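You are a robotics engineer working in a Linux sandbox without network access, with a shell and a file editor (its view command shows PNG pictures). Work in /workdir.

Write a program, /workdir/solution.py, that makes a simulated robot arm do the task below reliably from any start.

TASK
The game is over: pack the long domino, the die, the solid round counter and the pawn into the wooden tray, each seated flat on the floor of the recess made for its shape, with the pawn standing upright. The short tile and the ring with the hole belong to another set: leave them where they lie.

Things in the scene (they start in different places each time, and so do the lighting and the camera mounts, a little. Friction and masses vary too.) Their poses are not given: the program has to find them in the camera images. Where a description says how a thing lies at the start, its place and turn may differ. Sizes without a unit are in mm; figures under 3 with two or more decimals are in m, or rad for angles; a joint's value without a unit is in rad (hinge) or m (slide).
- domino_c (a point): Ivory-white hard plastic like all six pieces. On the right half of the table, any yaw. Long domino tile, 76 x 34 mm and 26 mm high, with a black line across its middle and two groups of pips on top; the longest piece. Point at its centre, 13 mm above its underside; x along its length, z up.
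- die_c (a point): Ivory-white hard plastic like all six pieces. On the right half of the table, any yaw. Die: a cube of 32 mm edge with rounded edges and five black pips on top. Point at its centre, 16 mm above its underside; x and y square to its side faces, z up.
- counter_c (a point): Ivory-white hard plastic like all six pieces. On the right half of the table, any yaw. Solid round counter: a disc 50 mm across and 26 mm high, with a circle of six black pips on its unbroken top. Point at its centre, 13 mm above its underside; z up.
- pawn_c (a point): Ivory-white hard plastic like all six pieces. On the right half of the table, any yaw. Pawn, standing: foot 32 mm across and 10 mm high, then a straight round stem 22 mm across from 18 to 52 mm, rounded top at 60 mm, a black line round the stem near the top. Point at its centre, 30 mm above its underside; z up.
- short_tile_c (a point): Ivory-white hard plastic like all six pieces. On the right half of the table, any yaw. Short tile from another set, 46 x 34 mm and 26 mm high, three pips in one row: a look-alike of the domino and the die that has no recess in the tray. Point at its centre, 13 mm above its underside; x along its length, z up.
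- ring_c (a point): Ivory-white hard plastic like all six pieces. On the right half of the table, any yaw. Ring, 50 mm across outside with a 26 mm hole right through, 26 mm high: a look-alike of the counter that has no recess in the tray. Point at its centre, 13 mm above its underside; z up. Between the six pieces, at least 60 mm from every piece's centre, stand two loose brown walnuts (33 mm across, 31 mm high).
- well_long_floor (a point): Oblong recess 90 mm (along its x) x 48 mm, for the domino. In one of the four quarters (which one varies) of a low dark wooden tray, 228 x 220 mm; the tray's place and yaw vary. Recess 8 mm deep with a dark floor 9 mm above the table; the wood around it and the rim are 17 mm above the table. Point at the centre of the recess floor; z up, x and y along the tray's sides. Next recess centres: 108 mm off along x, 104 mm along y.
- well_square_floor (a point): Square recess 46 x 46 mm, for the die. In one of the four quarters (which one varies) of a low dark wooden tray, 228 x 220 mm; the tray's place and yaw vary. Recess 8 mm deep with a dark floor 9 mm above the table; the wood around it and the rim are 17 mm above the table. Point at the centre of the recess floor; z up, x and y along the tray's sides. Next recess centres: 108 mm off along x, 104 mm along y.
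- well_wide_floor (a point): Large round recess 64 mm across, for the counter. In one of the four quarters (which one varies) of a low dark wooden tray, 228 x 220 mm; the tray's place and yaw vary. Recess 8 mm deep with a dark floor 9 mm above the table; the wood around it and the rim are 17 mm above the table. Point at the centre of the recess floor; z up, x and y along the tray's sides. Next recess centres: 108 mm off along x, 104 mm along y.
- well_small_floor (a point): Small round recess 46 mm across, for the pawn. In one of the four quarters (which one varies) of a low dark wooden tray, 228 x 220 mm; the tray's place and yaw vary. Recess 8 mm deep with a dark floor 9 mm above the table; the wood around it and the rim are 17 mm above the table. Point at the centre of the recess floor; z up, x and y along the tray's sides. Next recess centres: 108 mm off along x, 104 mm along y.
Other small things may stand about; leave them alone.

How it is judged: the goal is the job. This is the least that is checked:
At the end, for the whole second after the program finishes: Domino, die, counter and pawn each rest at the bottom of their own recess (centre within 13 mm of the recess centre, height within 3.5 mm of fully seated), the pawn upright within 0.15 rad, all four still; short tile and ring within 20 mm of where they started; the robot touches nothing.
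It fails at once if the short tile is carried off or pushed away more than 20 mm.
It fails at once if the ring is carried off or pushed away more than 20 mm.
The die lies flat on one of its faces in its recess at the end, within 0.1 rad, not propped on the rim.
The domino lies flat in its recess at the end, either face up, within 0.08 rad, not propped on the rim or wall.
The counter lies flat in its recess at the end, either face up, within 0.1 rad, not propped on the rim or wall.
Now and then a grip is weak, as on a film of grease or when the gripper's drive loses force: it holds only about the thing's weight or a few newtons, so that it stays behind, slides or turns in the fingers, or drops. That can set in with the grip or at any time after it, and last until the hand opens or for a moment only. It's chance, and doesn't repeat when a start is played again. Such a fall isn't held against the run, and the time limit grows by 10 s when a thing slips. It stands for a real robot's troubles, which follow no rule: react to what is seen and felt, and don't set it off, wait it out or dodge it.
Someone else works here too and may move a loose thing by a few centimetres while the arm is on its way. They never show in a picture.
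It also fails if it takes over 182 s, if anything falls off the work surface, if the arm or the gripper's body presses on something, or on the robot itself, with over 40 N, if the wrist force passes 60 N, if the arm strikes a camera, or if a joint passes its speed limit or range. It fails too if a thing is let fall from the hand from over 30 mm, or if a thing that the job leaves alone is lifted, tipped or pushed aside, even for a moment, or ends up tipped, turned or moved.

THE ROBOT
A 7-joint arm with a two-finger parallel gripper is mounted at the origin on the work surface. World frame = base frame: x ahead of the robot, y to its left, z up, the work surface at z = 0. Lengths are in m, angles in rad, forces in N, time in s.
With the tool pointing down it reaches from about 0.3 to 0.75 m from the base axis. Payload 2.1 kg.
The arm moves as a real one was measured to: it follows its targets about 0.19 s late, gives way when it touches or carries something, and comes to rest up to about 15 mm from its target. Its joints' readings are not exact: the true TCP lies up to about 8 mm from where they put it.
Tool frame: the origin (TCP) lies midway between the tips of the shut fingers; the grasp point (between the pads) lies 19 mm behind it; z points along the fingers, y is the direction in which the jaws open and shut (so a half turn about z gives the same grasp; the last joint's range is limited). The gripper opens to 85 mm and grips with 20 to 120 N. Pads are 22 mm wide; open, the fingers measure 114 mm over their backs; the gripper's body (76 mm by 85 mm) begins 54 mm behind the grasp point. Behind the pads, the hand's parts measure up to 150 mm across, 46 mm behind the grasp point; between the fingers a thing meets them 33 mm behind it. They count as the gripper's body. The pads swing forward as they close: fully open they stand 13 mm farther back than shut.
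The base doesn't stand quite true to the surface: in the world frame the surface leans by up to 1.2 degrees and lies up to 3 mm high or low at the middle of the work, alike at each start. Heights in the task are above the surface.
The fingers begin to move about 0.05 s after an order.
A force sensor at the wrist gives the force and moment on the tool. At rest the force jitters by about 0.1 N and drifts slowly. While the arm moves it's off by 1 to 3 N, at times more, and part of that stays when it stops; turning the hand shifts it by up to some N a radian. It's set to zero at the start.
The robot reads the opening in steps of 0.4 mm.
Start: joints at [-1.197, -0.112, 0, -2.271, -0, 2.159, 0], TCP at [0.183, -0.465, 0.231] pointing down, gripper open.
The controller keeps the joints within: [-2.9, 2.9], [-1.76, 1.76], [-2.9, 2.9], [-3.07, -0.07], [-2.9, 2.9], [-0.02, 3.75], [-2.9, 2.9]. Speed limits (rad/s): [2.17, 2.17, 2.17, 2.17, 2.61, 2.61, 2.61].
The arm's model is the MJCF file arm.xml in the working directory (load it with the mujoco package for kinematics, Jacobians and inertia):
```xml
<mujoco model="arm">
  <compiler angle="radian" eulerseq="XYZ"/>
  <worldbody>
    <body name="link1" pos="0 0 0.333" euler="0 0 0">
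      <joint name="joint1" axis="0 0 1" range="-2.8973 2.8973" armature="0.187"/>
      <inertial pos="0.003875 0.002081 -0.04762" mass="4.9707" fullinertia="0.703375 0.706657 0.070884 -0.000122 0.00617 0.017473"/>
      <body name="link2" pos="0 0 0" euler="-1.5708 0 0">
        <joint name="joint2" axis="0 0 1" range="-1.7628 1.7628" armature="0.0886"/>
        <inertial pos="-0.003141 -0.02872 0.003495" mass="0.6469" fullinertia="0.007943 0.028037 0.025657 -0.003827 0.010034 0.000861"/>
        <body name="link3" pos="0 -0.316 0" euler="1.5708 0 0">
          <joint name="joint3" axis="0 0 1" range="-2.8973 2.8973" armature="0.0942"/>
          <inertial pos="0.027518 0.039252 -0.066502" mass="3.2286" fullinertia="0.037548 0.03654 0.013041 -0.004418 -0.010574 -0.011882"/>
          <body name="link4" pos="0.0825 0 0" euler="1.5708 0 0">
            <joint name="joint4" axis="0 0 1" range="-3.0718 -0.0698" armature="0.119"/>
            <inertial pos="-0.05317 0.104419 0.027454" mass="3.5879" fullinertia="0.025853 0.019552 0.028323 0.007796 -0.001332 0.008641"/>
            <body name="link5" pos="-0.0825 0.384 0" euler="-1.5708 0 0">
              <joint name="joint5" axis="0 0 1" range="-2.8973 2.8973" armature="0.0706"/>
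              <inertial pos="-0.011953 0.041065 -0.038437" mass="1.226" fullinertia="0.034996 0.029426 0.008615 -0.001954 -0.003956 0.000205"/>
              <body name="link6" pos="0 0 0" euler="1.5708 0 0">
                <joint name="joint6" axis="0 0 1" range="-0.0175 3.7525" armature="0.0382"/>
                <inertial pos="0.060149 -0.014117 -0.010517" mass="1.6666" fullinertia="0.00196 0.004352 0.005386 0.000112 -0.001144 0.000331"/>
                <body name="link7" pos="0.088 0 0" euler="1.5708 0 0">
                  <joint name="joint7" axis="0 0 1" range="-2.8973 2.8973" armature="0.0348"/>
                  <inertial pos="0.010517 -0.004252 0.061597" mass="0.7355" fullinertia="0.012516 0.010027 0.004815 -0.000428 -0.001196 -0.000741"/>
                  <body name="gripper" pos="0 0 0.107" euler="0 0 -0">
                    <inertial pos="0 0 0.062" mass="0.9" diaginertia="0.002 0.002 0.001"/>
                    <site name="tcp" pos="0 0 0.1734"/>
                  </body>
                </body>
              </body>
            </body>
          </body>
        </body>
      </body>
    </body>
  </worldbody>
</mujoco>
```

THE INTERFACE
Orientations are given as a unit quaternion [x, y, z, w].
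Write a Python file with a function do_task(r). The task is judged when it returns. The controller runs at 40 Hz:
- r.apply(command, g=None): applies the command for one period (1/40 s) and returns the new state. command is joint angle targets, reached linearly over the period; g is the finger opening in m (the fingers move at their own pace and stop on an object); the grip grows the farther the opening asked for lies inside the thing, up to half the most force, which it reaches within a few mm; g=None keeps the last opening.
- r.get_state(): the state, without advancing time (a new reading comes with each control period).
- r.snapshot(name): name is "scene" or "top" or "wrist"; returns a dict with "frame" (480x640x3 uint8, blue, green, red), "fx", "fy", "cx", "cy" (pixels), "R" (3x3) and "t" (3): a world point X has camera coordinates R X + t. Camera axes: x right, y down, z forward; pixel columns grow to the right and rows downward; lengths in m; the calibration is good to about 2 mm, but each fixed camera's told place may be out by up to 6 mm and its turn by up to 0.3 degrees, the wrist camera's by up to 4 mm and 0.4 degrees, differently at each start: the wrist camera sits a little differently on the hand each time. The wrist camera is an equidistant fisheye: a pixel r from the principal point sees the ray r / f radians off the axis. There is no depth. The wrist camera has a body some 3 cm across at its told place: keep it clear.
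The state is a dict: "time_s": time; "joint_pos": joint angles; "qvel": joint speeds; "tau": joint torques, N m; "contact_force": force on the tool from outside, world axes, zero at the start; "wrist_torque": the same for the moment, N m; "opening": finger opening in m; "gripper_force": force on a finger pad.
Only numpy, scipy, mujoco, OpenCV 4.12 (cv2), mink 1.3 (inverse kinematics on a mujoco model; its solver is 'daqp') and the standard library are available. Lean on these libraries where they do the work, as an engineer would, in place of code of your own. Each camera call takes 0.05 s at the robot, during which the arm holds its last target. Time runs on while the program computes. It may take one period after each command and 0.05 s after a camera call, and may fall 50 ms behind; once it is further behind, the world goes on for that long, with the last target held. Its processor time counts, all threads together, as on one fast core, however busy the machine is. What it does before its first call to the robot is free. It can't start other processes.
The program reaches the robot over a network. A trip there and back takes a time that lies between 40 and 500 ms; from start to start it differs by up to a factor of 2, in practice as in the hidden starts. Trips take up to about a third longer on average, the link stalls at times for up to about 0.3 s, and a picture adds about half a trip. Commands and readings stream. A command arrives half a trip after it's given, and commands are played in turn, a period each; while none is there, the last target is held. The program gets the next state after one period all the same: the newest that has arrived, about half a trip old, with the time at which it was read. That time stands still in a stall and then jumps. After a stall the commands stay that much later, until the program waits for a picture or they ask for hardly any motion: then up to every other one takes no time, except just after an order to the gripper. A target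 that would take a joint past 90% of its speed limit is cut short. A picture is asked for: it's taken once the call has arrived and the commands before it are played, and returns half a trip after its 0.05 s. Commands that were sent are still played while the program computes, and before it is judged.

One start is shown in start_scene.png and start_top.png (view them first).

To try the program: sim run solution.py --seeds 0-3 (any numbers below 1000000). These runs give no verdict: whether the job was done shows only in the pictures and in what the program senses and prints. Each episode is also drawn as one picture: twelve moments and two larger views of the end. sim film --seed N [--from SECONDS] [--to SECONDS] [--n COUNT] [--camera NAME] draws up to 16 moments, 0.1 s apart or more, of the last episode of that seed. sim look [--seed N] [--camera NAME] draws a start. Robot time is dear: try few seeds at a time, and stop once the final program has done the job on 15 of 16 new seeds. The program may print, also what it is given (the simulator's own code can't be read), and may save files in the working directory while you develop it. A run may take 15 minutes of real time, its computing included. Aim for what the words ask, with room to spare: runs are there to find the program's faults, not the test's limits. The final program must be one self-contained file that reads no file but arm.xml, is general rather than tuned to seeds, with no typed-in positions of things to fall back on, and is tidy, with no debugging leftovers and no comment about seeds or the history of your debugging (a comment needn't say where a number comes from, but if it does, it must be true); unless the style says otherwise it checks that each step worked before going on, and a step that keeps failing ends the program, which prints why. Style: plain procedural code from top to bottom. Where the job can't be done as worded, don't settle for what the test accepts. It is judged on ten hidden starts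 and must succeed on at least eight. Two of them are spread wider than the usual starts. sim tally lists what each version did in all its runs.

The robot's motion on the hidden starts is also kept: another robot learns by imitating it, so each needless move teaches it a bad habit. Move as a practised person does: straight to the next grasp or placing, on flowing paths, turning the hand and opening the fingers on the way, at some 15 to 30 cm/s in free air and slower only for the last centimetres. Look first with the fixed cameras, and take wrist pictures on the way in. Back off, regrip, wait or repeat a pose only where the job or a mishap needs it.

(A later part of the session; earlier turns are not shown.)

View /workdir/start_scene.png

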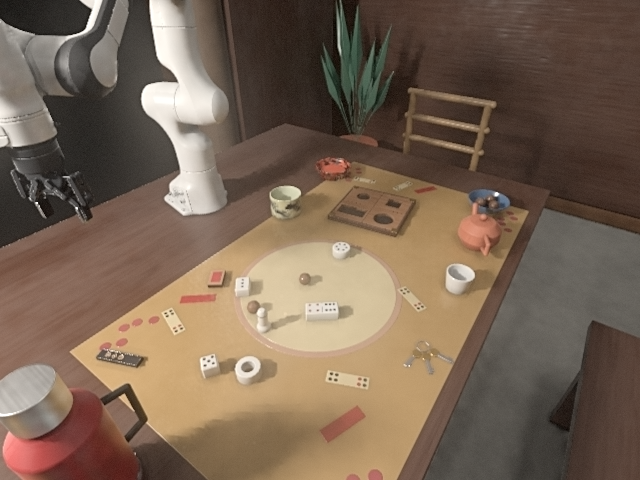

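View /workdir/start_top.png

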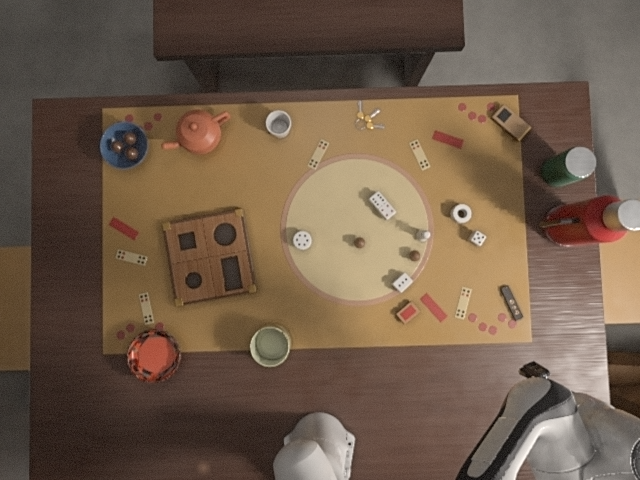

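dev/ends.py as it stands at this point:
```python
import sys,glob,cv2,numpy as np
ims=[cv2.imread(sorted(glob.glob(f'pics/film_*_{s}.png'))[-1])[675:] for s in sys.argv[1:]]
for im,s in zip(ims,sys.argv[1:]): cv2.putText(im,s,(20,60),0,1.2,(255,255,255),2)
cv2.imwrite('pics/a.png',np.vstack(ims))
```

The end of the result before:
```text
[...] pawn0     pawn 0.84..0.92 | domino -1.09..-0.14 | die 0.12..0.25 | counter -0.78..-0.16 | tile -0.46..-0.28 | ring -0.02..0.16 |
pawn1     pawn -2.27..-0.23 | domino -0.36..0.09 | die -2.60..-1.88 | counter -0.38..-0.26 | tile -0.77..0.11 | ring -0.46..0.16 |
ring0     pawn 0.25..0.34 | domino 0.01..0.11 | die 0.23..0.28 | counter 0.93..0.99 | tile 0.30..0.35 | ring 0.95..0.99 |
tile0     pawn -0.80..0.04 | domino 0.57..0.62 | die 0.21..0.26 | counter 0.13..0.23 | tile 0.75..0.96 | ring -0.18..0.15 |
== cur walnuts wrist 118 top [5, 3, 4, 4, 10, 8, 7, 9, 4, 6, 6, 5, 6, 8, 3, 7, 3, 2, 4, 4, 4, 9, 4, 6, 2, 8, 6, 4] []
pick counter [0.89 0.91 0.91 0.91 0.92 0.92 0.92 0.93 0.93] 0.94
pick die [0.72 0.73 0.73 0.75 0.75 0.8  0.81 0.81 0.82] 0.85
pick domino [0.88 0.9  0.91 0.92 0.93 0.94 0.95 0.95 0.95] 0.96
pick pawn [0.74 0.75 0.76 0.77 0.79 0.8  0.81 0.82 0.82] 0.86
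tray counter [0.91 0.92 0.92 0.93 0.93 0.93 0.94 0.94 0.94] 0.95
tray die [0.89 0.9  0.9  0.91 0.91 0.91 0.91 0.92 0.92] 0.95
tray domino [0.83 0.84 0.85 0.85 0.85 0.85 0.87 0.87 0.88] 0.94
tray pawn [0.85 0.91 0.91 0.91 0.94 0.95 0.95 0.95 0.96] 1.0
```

```bash
cd /workdir && awk 'length>120{print FNR}' solution.py; sim run solution.py --seeds 200-203 2>&1 | tee dev/final3.txt; python dev/ends.py 200 201 202 203
```

View /workdir/pics/a.png

```text
seed 200: ran (42.33 s, 0.08 s of it while the program computed)
  peaks (forces smoothed over 0.04 s; joint_speed as a share of its limit): {'wrist_N': 10.51, 'joint_speed': 0.38}
  printed:
    All four pieces sit in their recesses.
seed 201: ran (37.39 s, 0.16 s of it while the program computed)
  peaks (forces smoothed over 0.04 s; joint_speed as a share of its limit): {'wrist_N': 8.36, 'joint_speed': 0.36}
  printed:
    All four pieces sit in their recesses.
seed 202: ran (39.58 s, 0.16 s of it while the program computed)
  peaks (forces smoothed over 0.04 s; joint_speed as a share of its limit): {'wrist_N': 9.07, 'joint_speed': 0.37}
  printed:
    All four pieces sit in their recesses.
seed 203: ran (39.39 s, 0.19 s of it while the program computed)
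  peaks (forces smoothed over 0.04 s; joint_speed as a share of its limit): {'wrist_N': 14.01, 'joint_speed': 0.51}; upsets: ['domino was moved 23 mm at 2.5 s']
  printed:
    All four pieces sit in their recesses.
seed 200 drawn, picture: /workdir/pics/film_54_200.png
seed 201 drawn, picture: /workdir/pics/film_54_201.png
seed 202 drawn, picture: /workdir/pics/film_54_202.png
seed 203 drawn, picture: /workdir/pics/film_54_203.png
4 run
```

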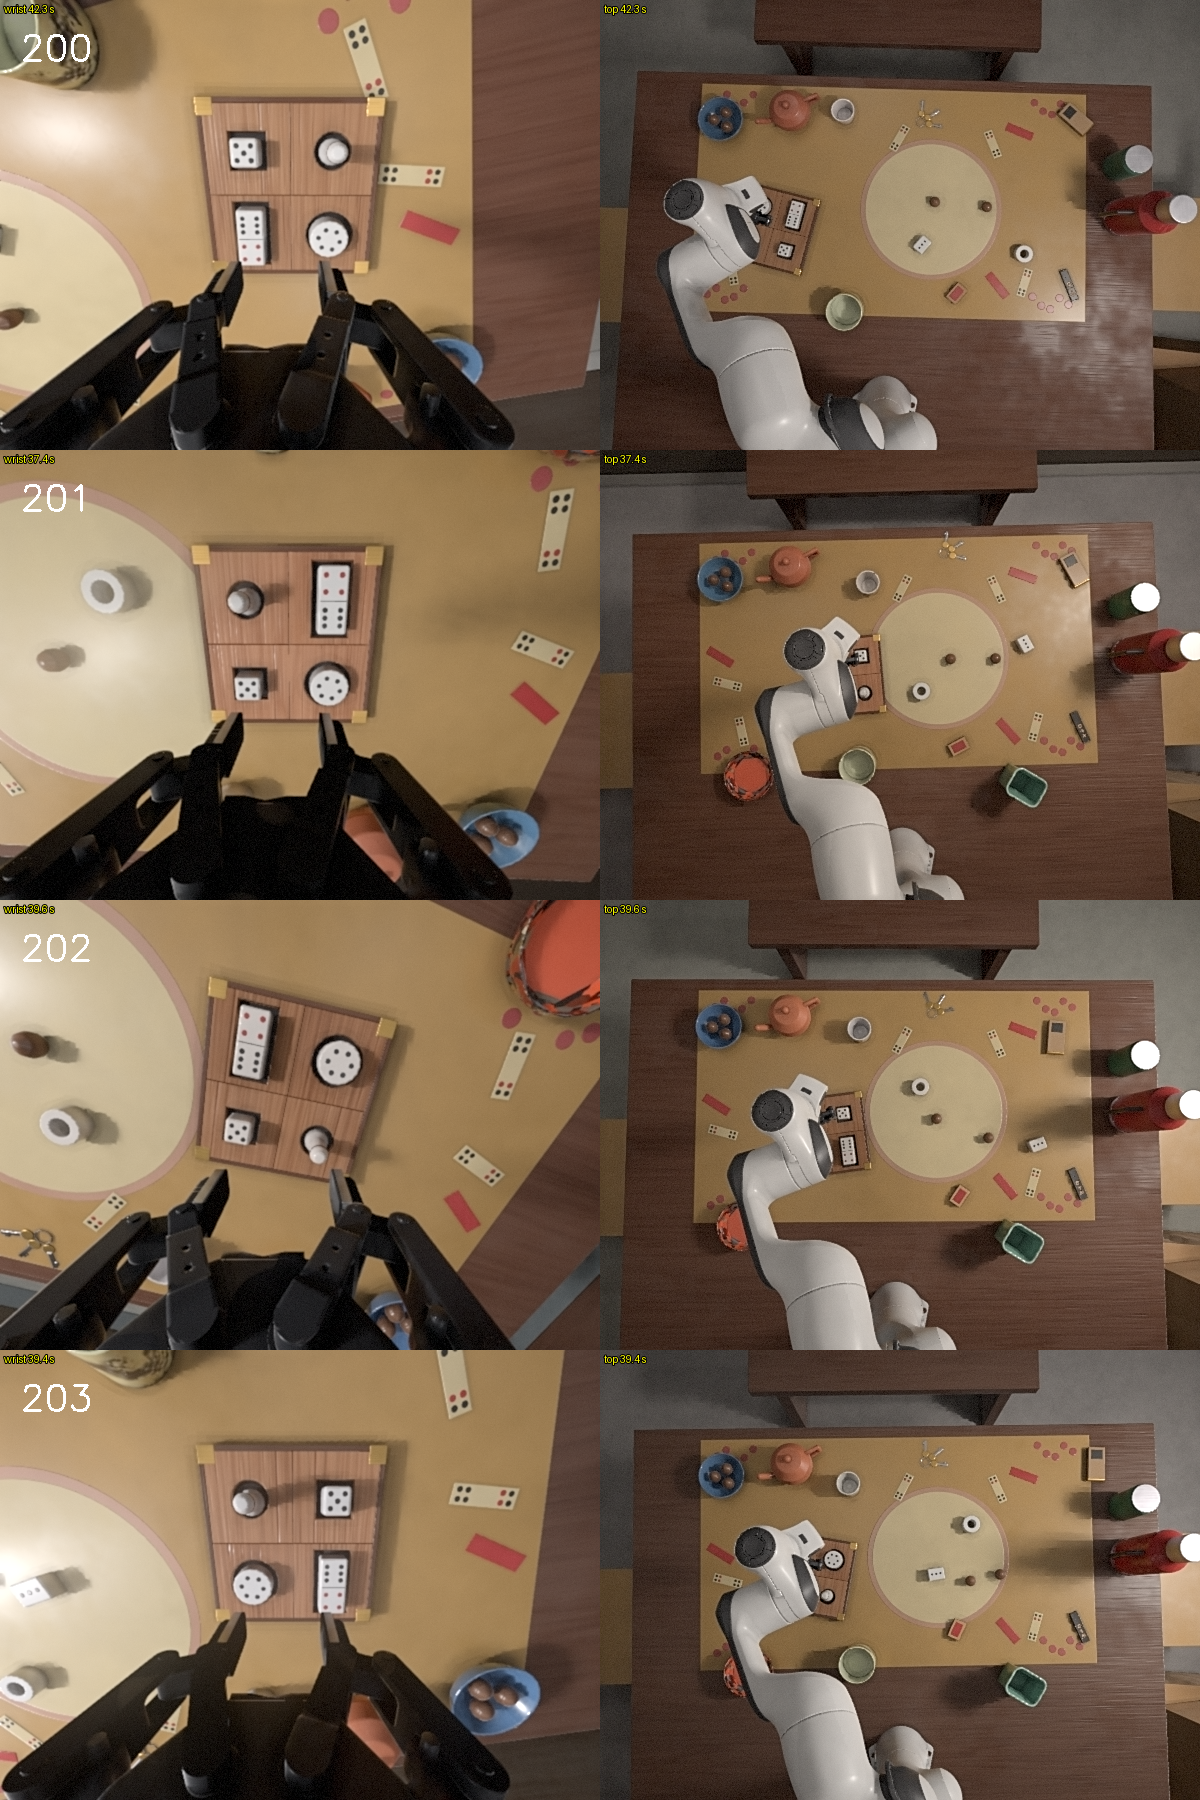

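```bash
cd /workdir && sim run solution.py --seeds 204-207 2>&1 | tee dev/final4.txt; python dev/ends.py 204 205 206 207; sim tally | tail -1
```

View /workdir/pics/a.png

```text
seed 204: ran (39.31 s, 0.07 s of it while the program computed)
  peaks (forces smoothed over 0.04 s; joint_speed as a share of its limit): {'wrist_N': 18.44, 'joint_speed': 0.32}
  printed:
    All four pieces sit in their recesses.
seed 205: ran (37.52 s, 0.12 s of it while the program computed)
  peaks (forces smoothed over 0.04 s; joint_speed as a share of its limit): {'wrist_N': 8.13, 'joint_speed': 0.47}; upsets: ['domino was moved 21 mm at 3.1 s']
  printed:
    All four pieces sit in their recesses.
seed 206: ran (39.78 s, 0.12 s of it while the program computed)
  peaks (forces smoothed over 0.04 s; joint_speed as a share of its limit): {'wrist_N': 9.21, 'joint_speed': 0.48}; upsets: ['domino was moved 22 mm at 3.2 s']
  printed:
    All four pieces sit in their recesses.
seed 207: ran (46.51 s, 0.13 s of it while the program computed)
  peaks (forces smoothed over 0.04 s; joint_speed as a share of its limit): {'wrist_N': 12.85, 'joint_speed': 0.4}; upsets: ['domino was moved 16 mm at 2.9 s']
  printed:
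    The die has slipped out of the fingers; fetching it.
    All four pieces sit in their recesses.
seed 204 drawn, picture: /workdir/pics/film_58_204.png
seed 205 drawn, picture: /workdir/pics/film_58_205.png
seed 206 drawn, picture: /workdir/pics/film_58_206.png
seed 207 drawn, picture: /workdir/pics/film_58_207.png
4 run
version 11, solution.py as it stands: 8 runs, on seeds 200-207; peak wrist force 18 N, highest fall 0 mm, largest shift of a thing to be left alone 0 mm
```

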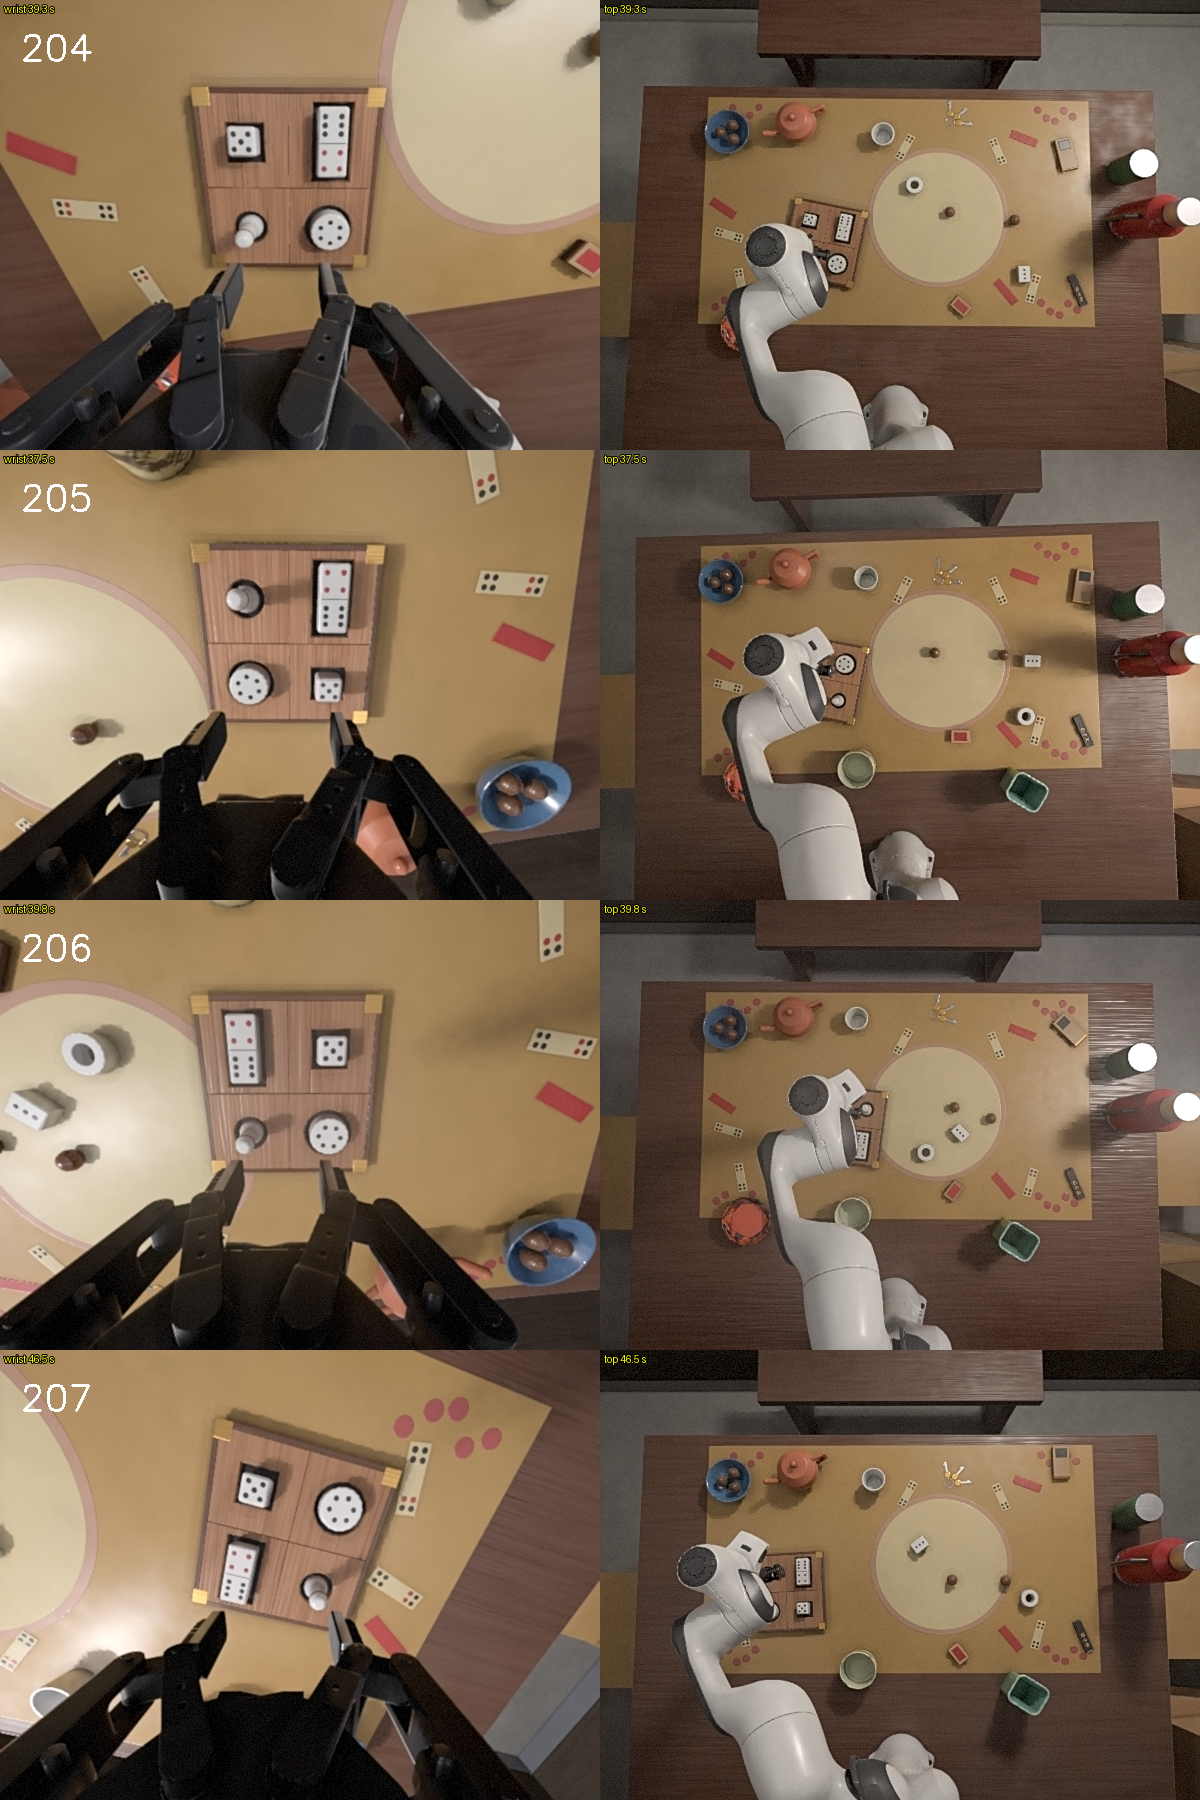

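```bash
cd /workdir && sim run solution.py --seeds 208-211 2>&1 | tee dev/final5.txt; python dev/ends.py 208 209 210 211; sim tally | tail -1
```

View /workdir/pics/a.png

```text
seed 208: ran (40.45 s, 0.14 s of it while the program computed)
  peaks (forces smoothed over 0.04 s; joint_speed as a share of its limit): {'wrist_N': 7.06, 'joint_speed': 0.36}
  printed:
    All four pieces sit in their recesses.
seed 209: ran (37.0 s, 0.12 s of it while the program computed)
  peaks (forces smoothed over 0.04 s; joint_speed as a share of its limit): {'wrist_N': 15.19, 'joint_speed': 0.45}
  printed:
    All four pieces sit in their recesses.
seed 210: ran (44.36 s, 0.06 s of it while the program computed)
  peaks (forces smoothed over 0.04 s; joint_speed as a share of its limit): {'wrist_N': 10.35, 'joint_speed': 0.39}; upsets: ['domino was moved 23 mm at 3.5 s']
  printed:
    All four pieces sit in their recesses.
seed 211: ran (44.54 s, 0.07 s of it while the program computed)
  peaks (forces smoothed over 0.04 s; joint_speed as a share of its limit): {'wrist_N': 7.79, 'joint_speed': 0.41}; upsets: ['domino was moved 22 mm at 3.7 s']
  printed:
    All four pieces sit in their recesses.
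seed 208 drawn, picture: /workdir/pics/film_62_208.png
seed 209 drawn, picture: /workdir/pics/film_62_209.png
seed 210 drawn, picture: /workdir/pics/film_62_210.png
seed 211 drawn, picture: /workdir/pics/film_62_211.png
4 run
version 11, solution.py as it stands: 12 runs, on seeds 200-211; peak wrist force 18 N, highest fall 0 mm, largest shift of a thing to be left alone 0 mm
```

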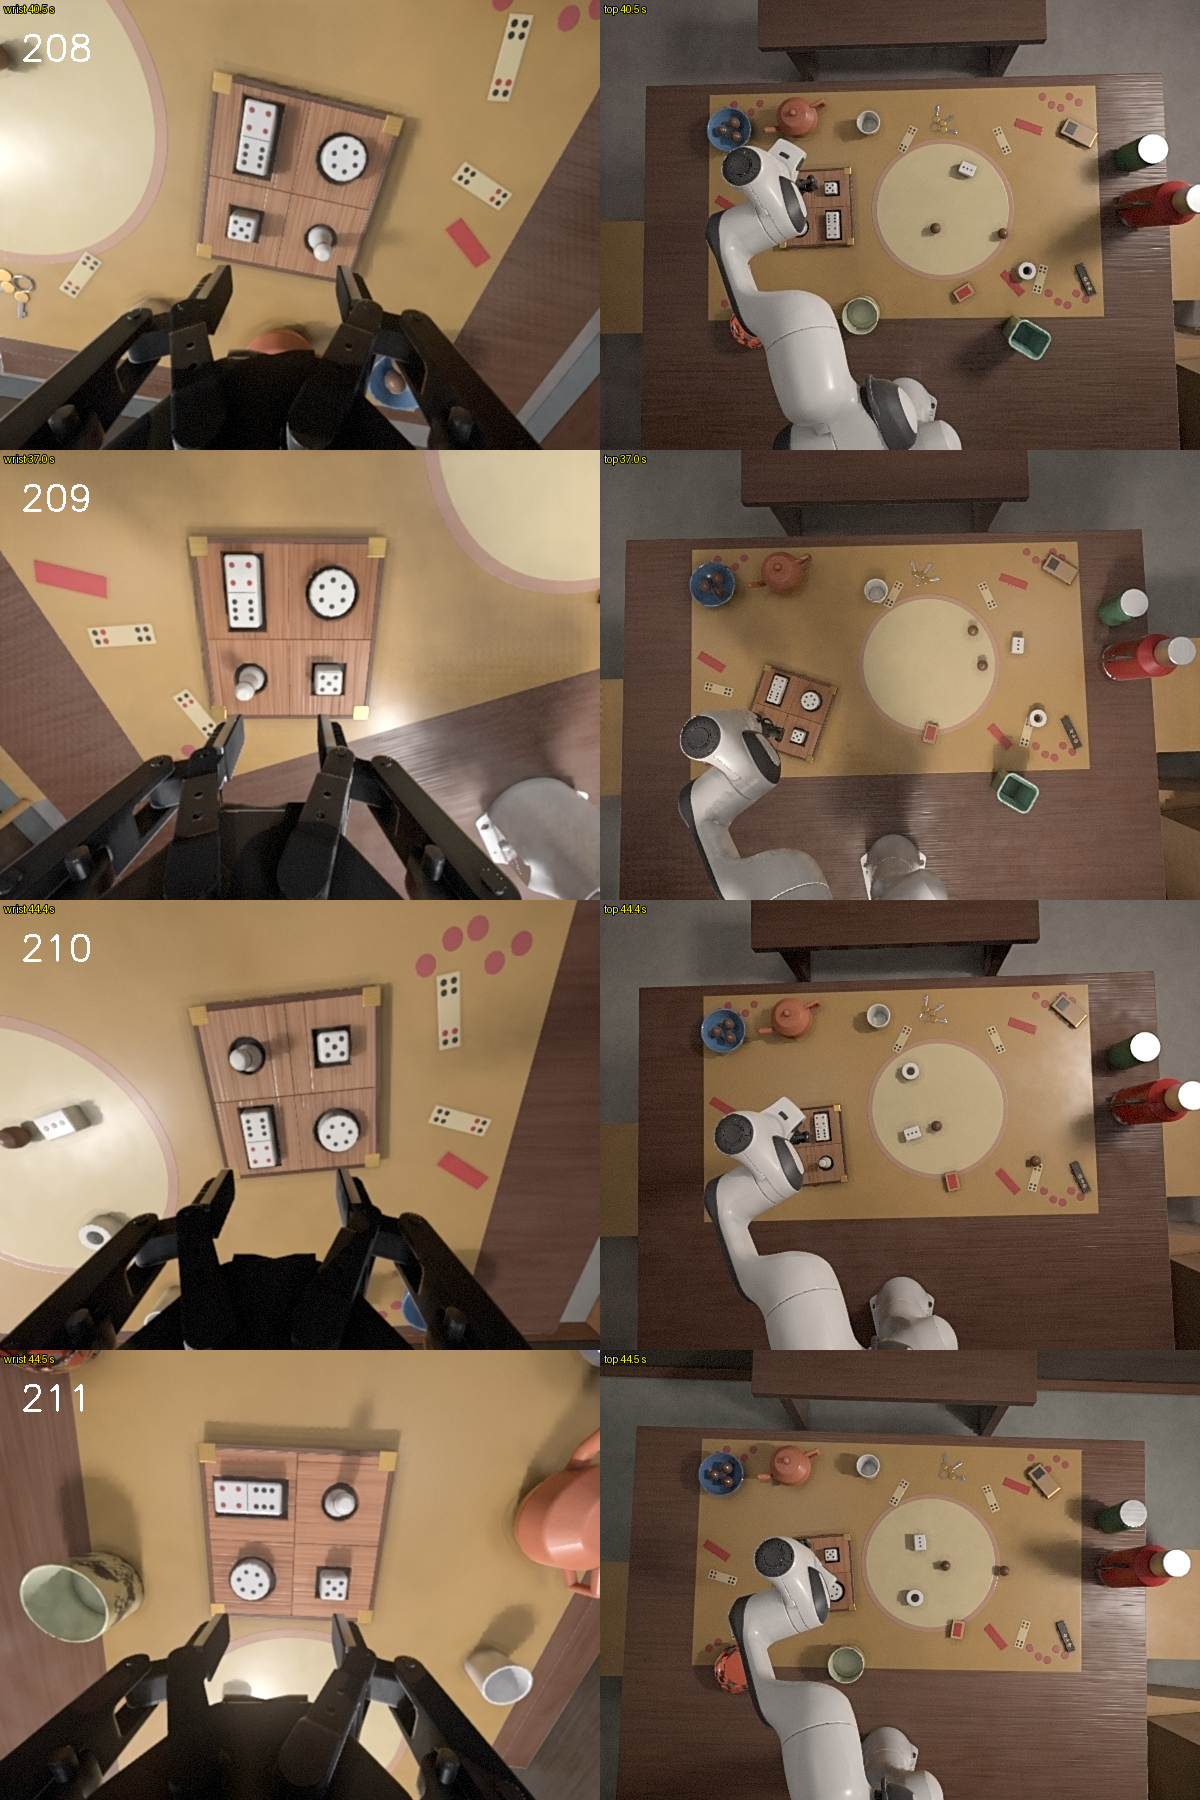

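```bash
cd /workdir && sim run solution.py --seeds 212-215 2>&1 | tee dev/final6.txt; python dev/ends.py 212 213 214 215; sim tally | tail -3; grep -c -i -E "DEV|seed" solution.py; grep -n "open(\|from_xml" solution.py
```

View /workdir/pics/a.png

```text
seed 212: ran (37.1 s, 0.13 s of it while the program computed)
  peaks (forces smoothed over 0.04 s; joint_speed as a share of its limit): {'wrist_N': 8.47, 'joint_speed': 0.5}
  printed:
    All four pieces sit in their recesses.
seed 213: ran (37.8 s, 0.16 s of it while the program computed)
  peaks (forces smoothed over 0.04 s; joint_speed as a share of its limit): {'wrist_N': 8.87, 'joint_speed': 0.52}
  printed:
    All four pieces sit in their recesses.
seed 214: ran (35.96 s, 0.13 s of it while the program computed)
  peaks (forces smoothed over 0.04 s; joint_speed as a share of its limit): {'wrist_N': 10.16, 'joint_speed': 0.51}; upsets: ['domino was moved 24 mm at 2.3 s']
  printed:
    All four pieces sit in their recesses.
seed 215: ran (42.86 s, 0.09 s of it while the program computed)
  peaks (forces smoothed over 0.04 s; joint_speed as a share of its limit): {'wrist_N': 9.34, 'joint_speed': 0.46}; upsets: ['domino was moved 25 mm at 21.7 s']
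  printed:
    All four pieces sit in their recesses.
seed 212 drawn, picture: /workdir/pics/film_66_212.png
seed 213 drawn, picture: /workdir/pics/film_66_213.png
seed 214 drawn, picture: /workdir/pics/film_66_214.png
seed 215 drawn, picture: /workdir/pics/film_66_215.png
4 run
version 9, solution.py: 8 runs, on seeds 100-107; peak wrist force 16 N, highest fall 0 mm, largest shift of a thing to be left alone 0 mm
version 10, dev/rec.py: 1 runs, on seeds 105; peak wrist force 7 N, highest fall 0 mm, largest shift of a thing to be left alone 0 mm
version 11, solution.py as it stands: 16 runs, on seeds 200-215; peak wrist force 18 N, highest fall 0 mm, largest shift of a thing to be left alone 0 mm
0
478:    model = mujoco.MjModel.from_xml_path("arm.xml")
```

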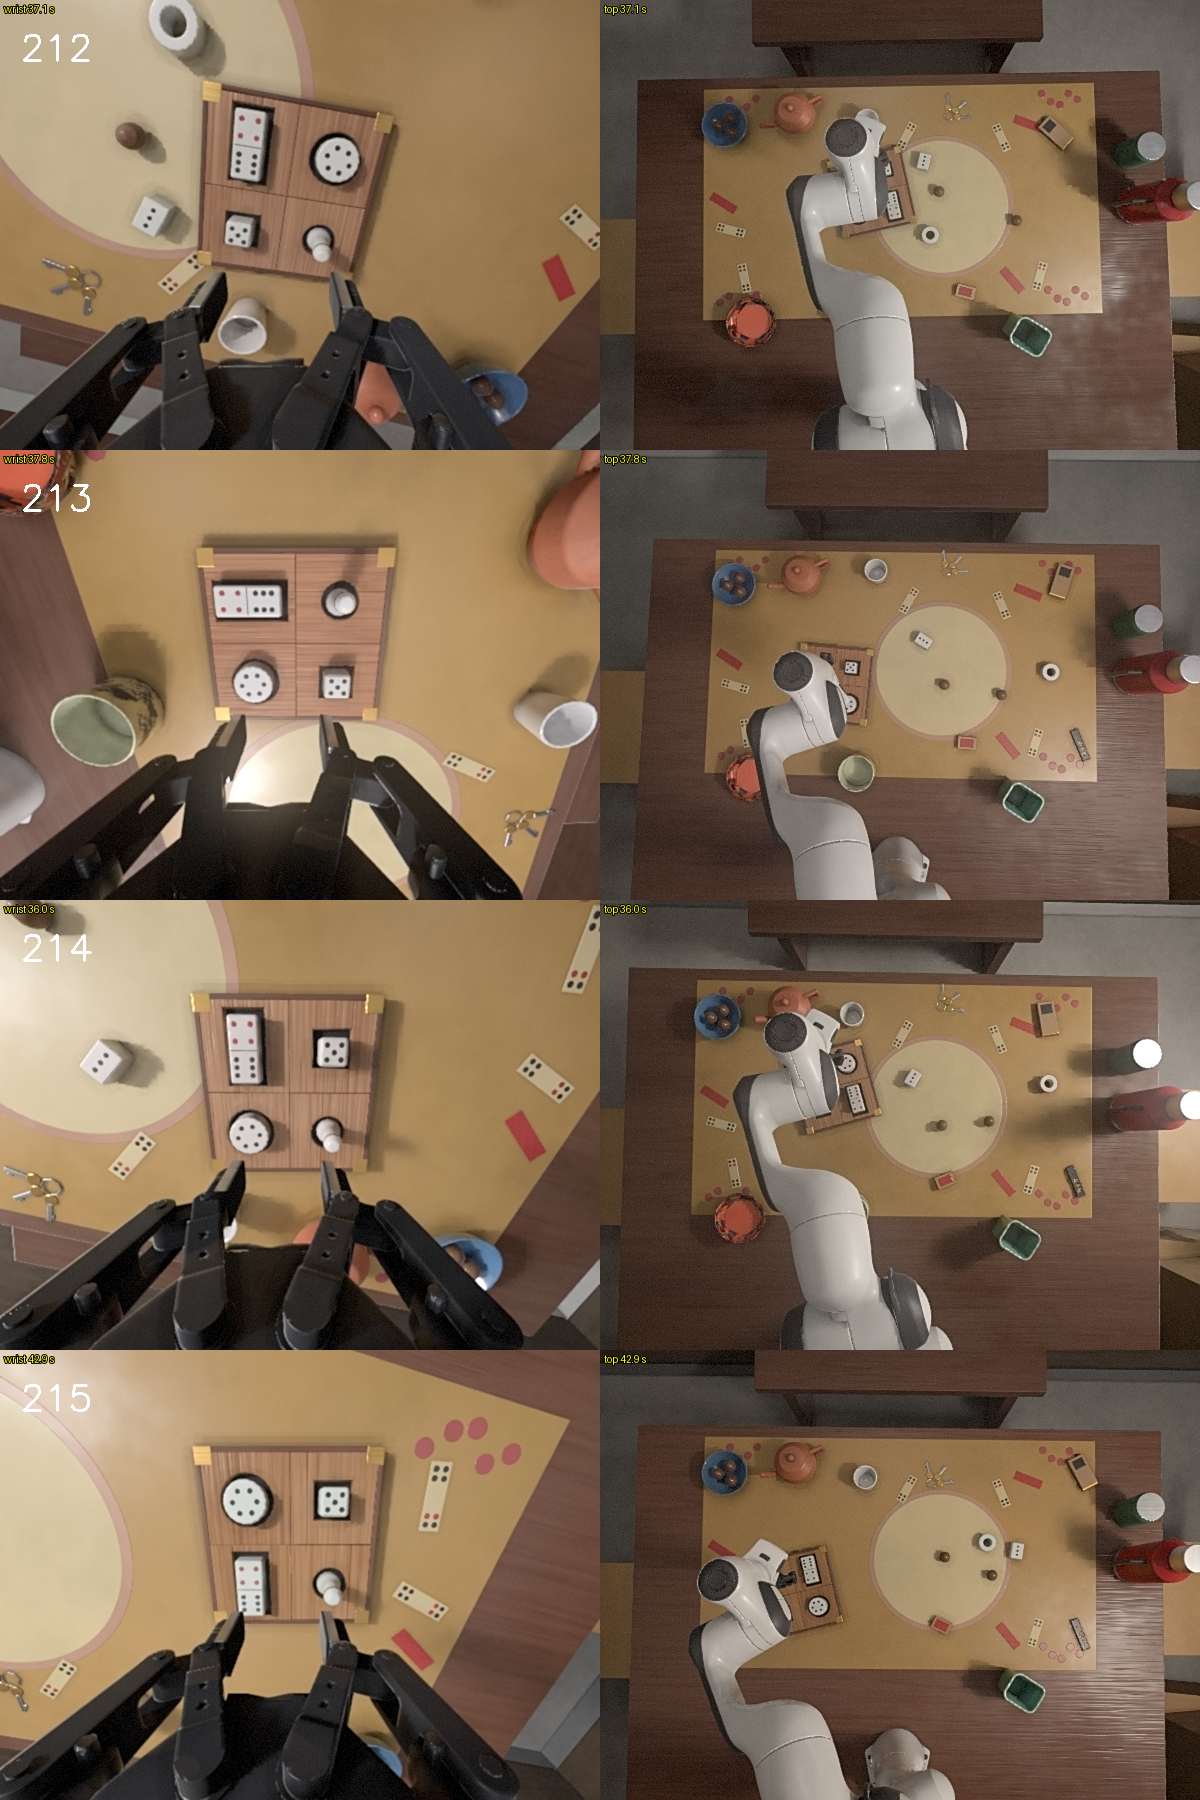

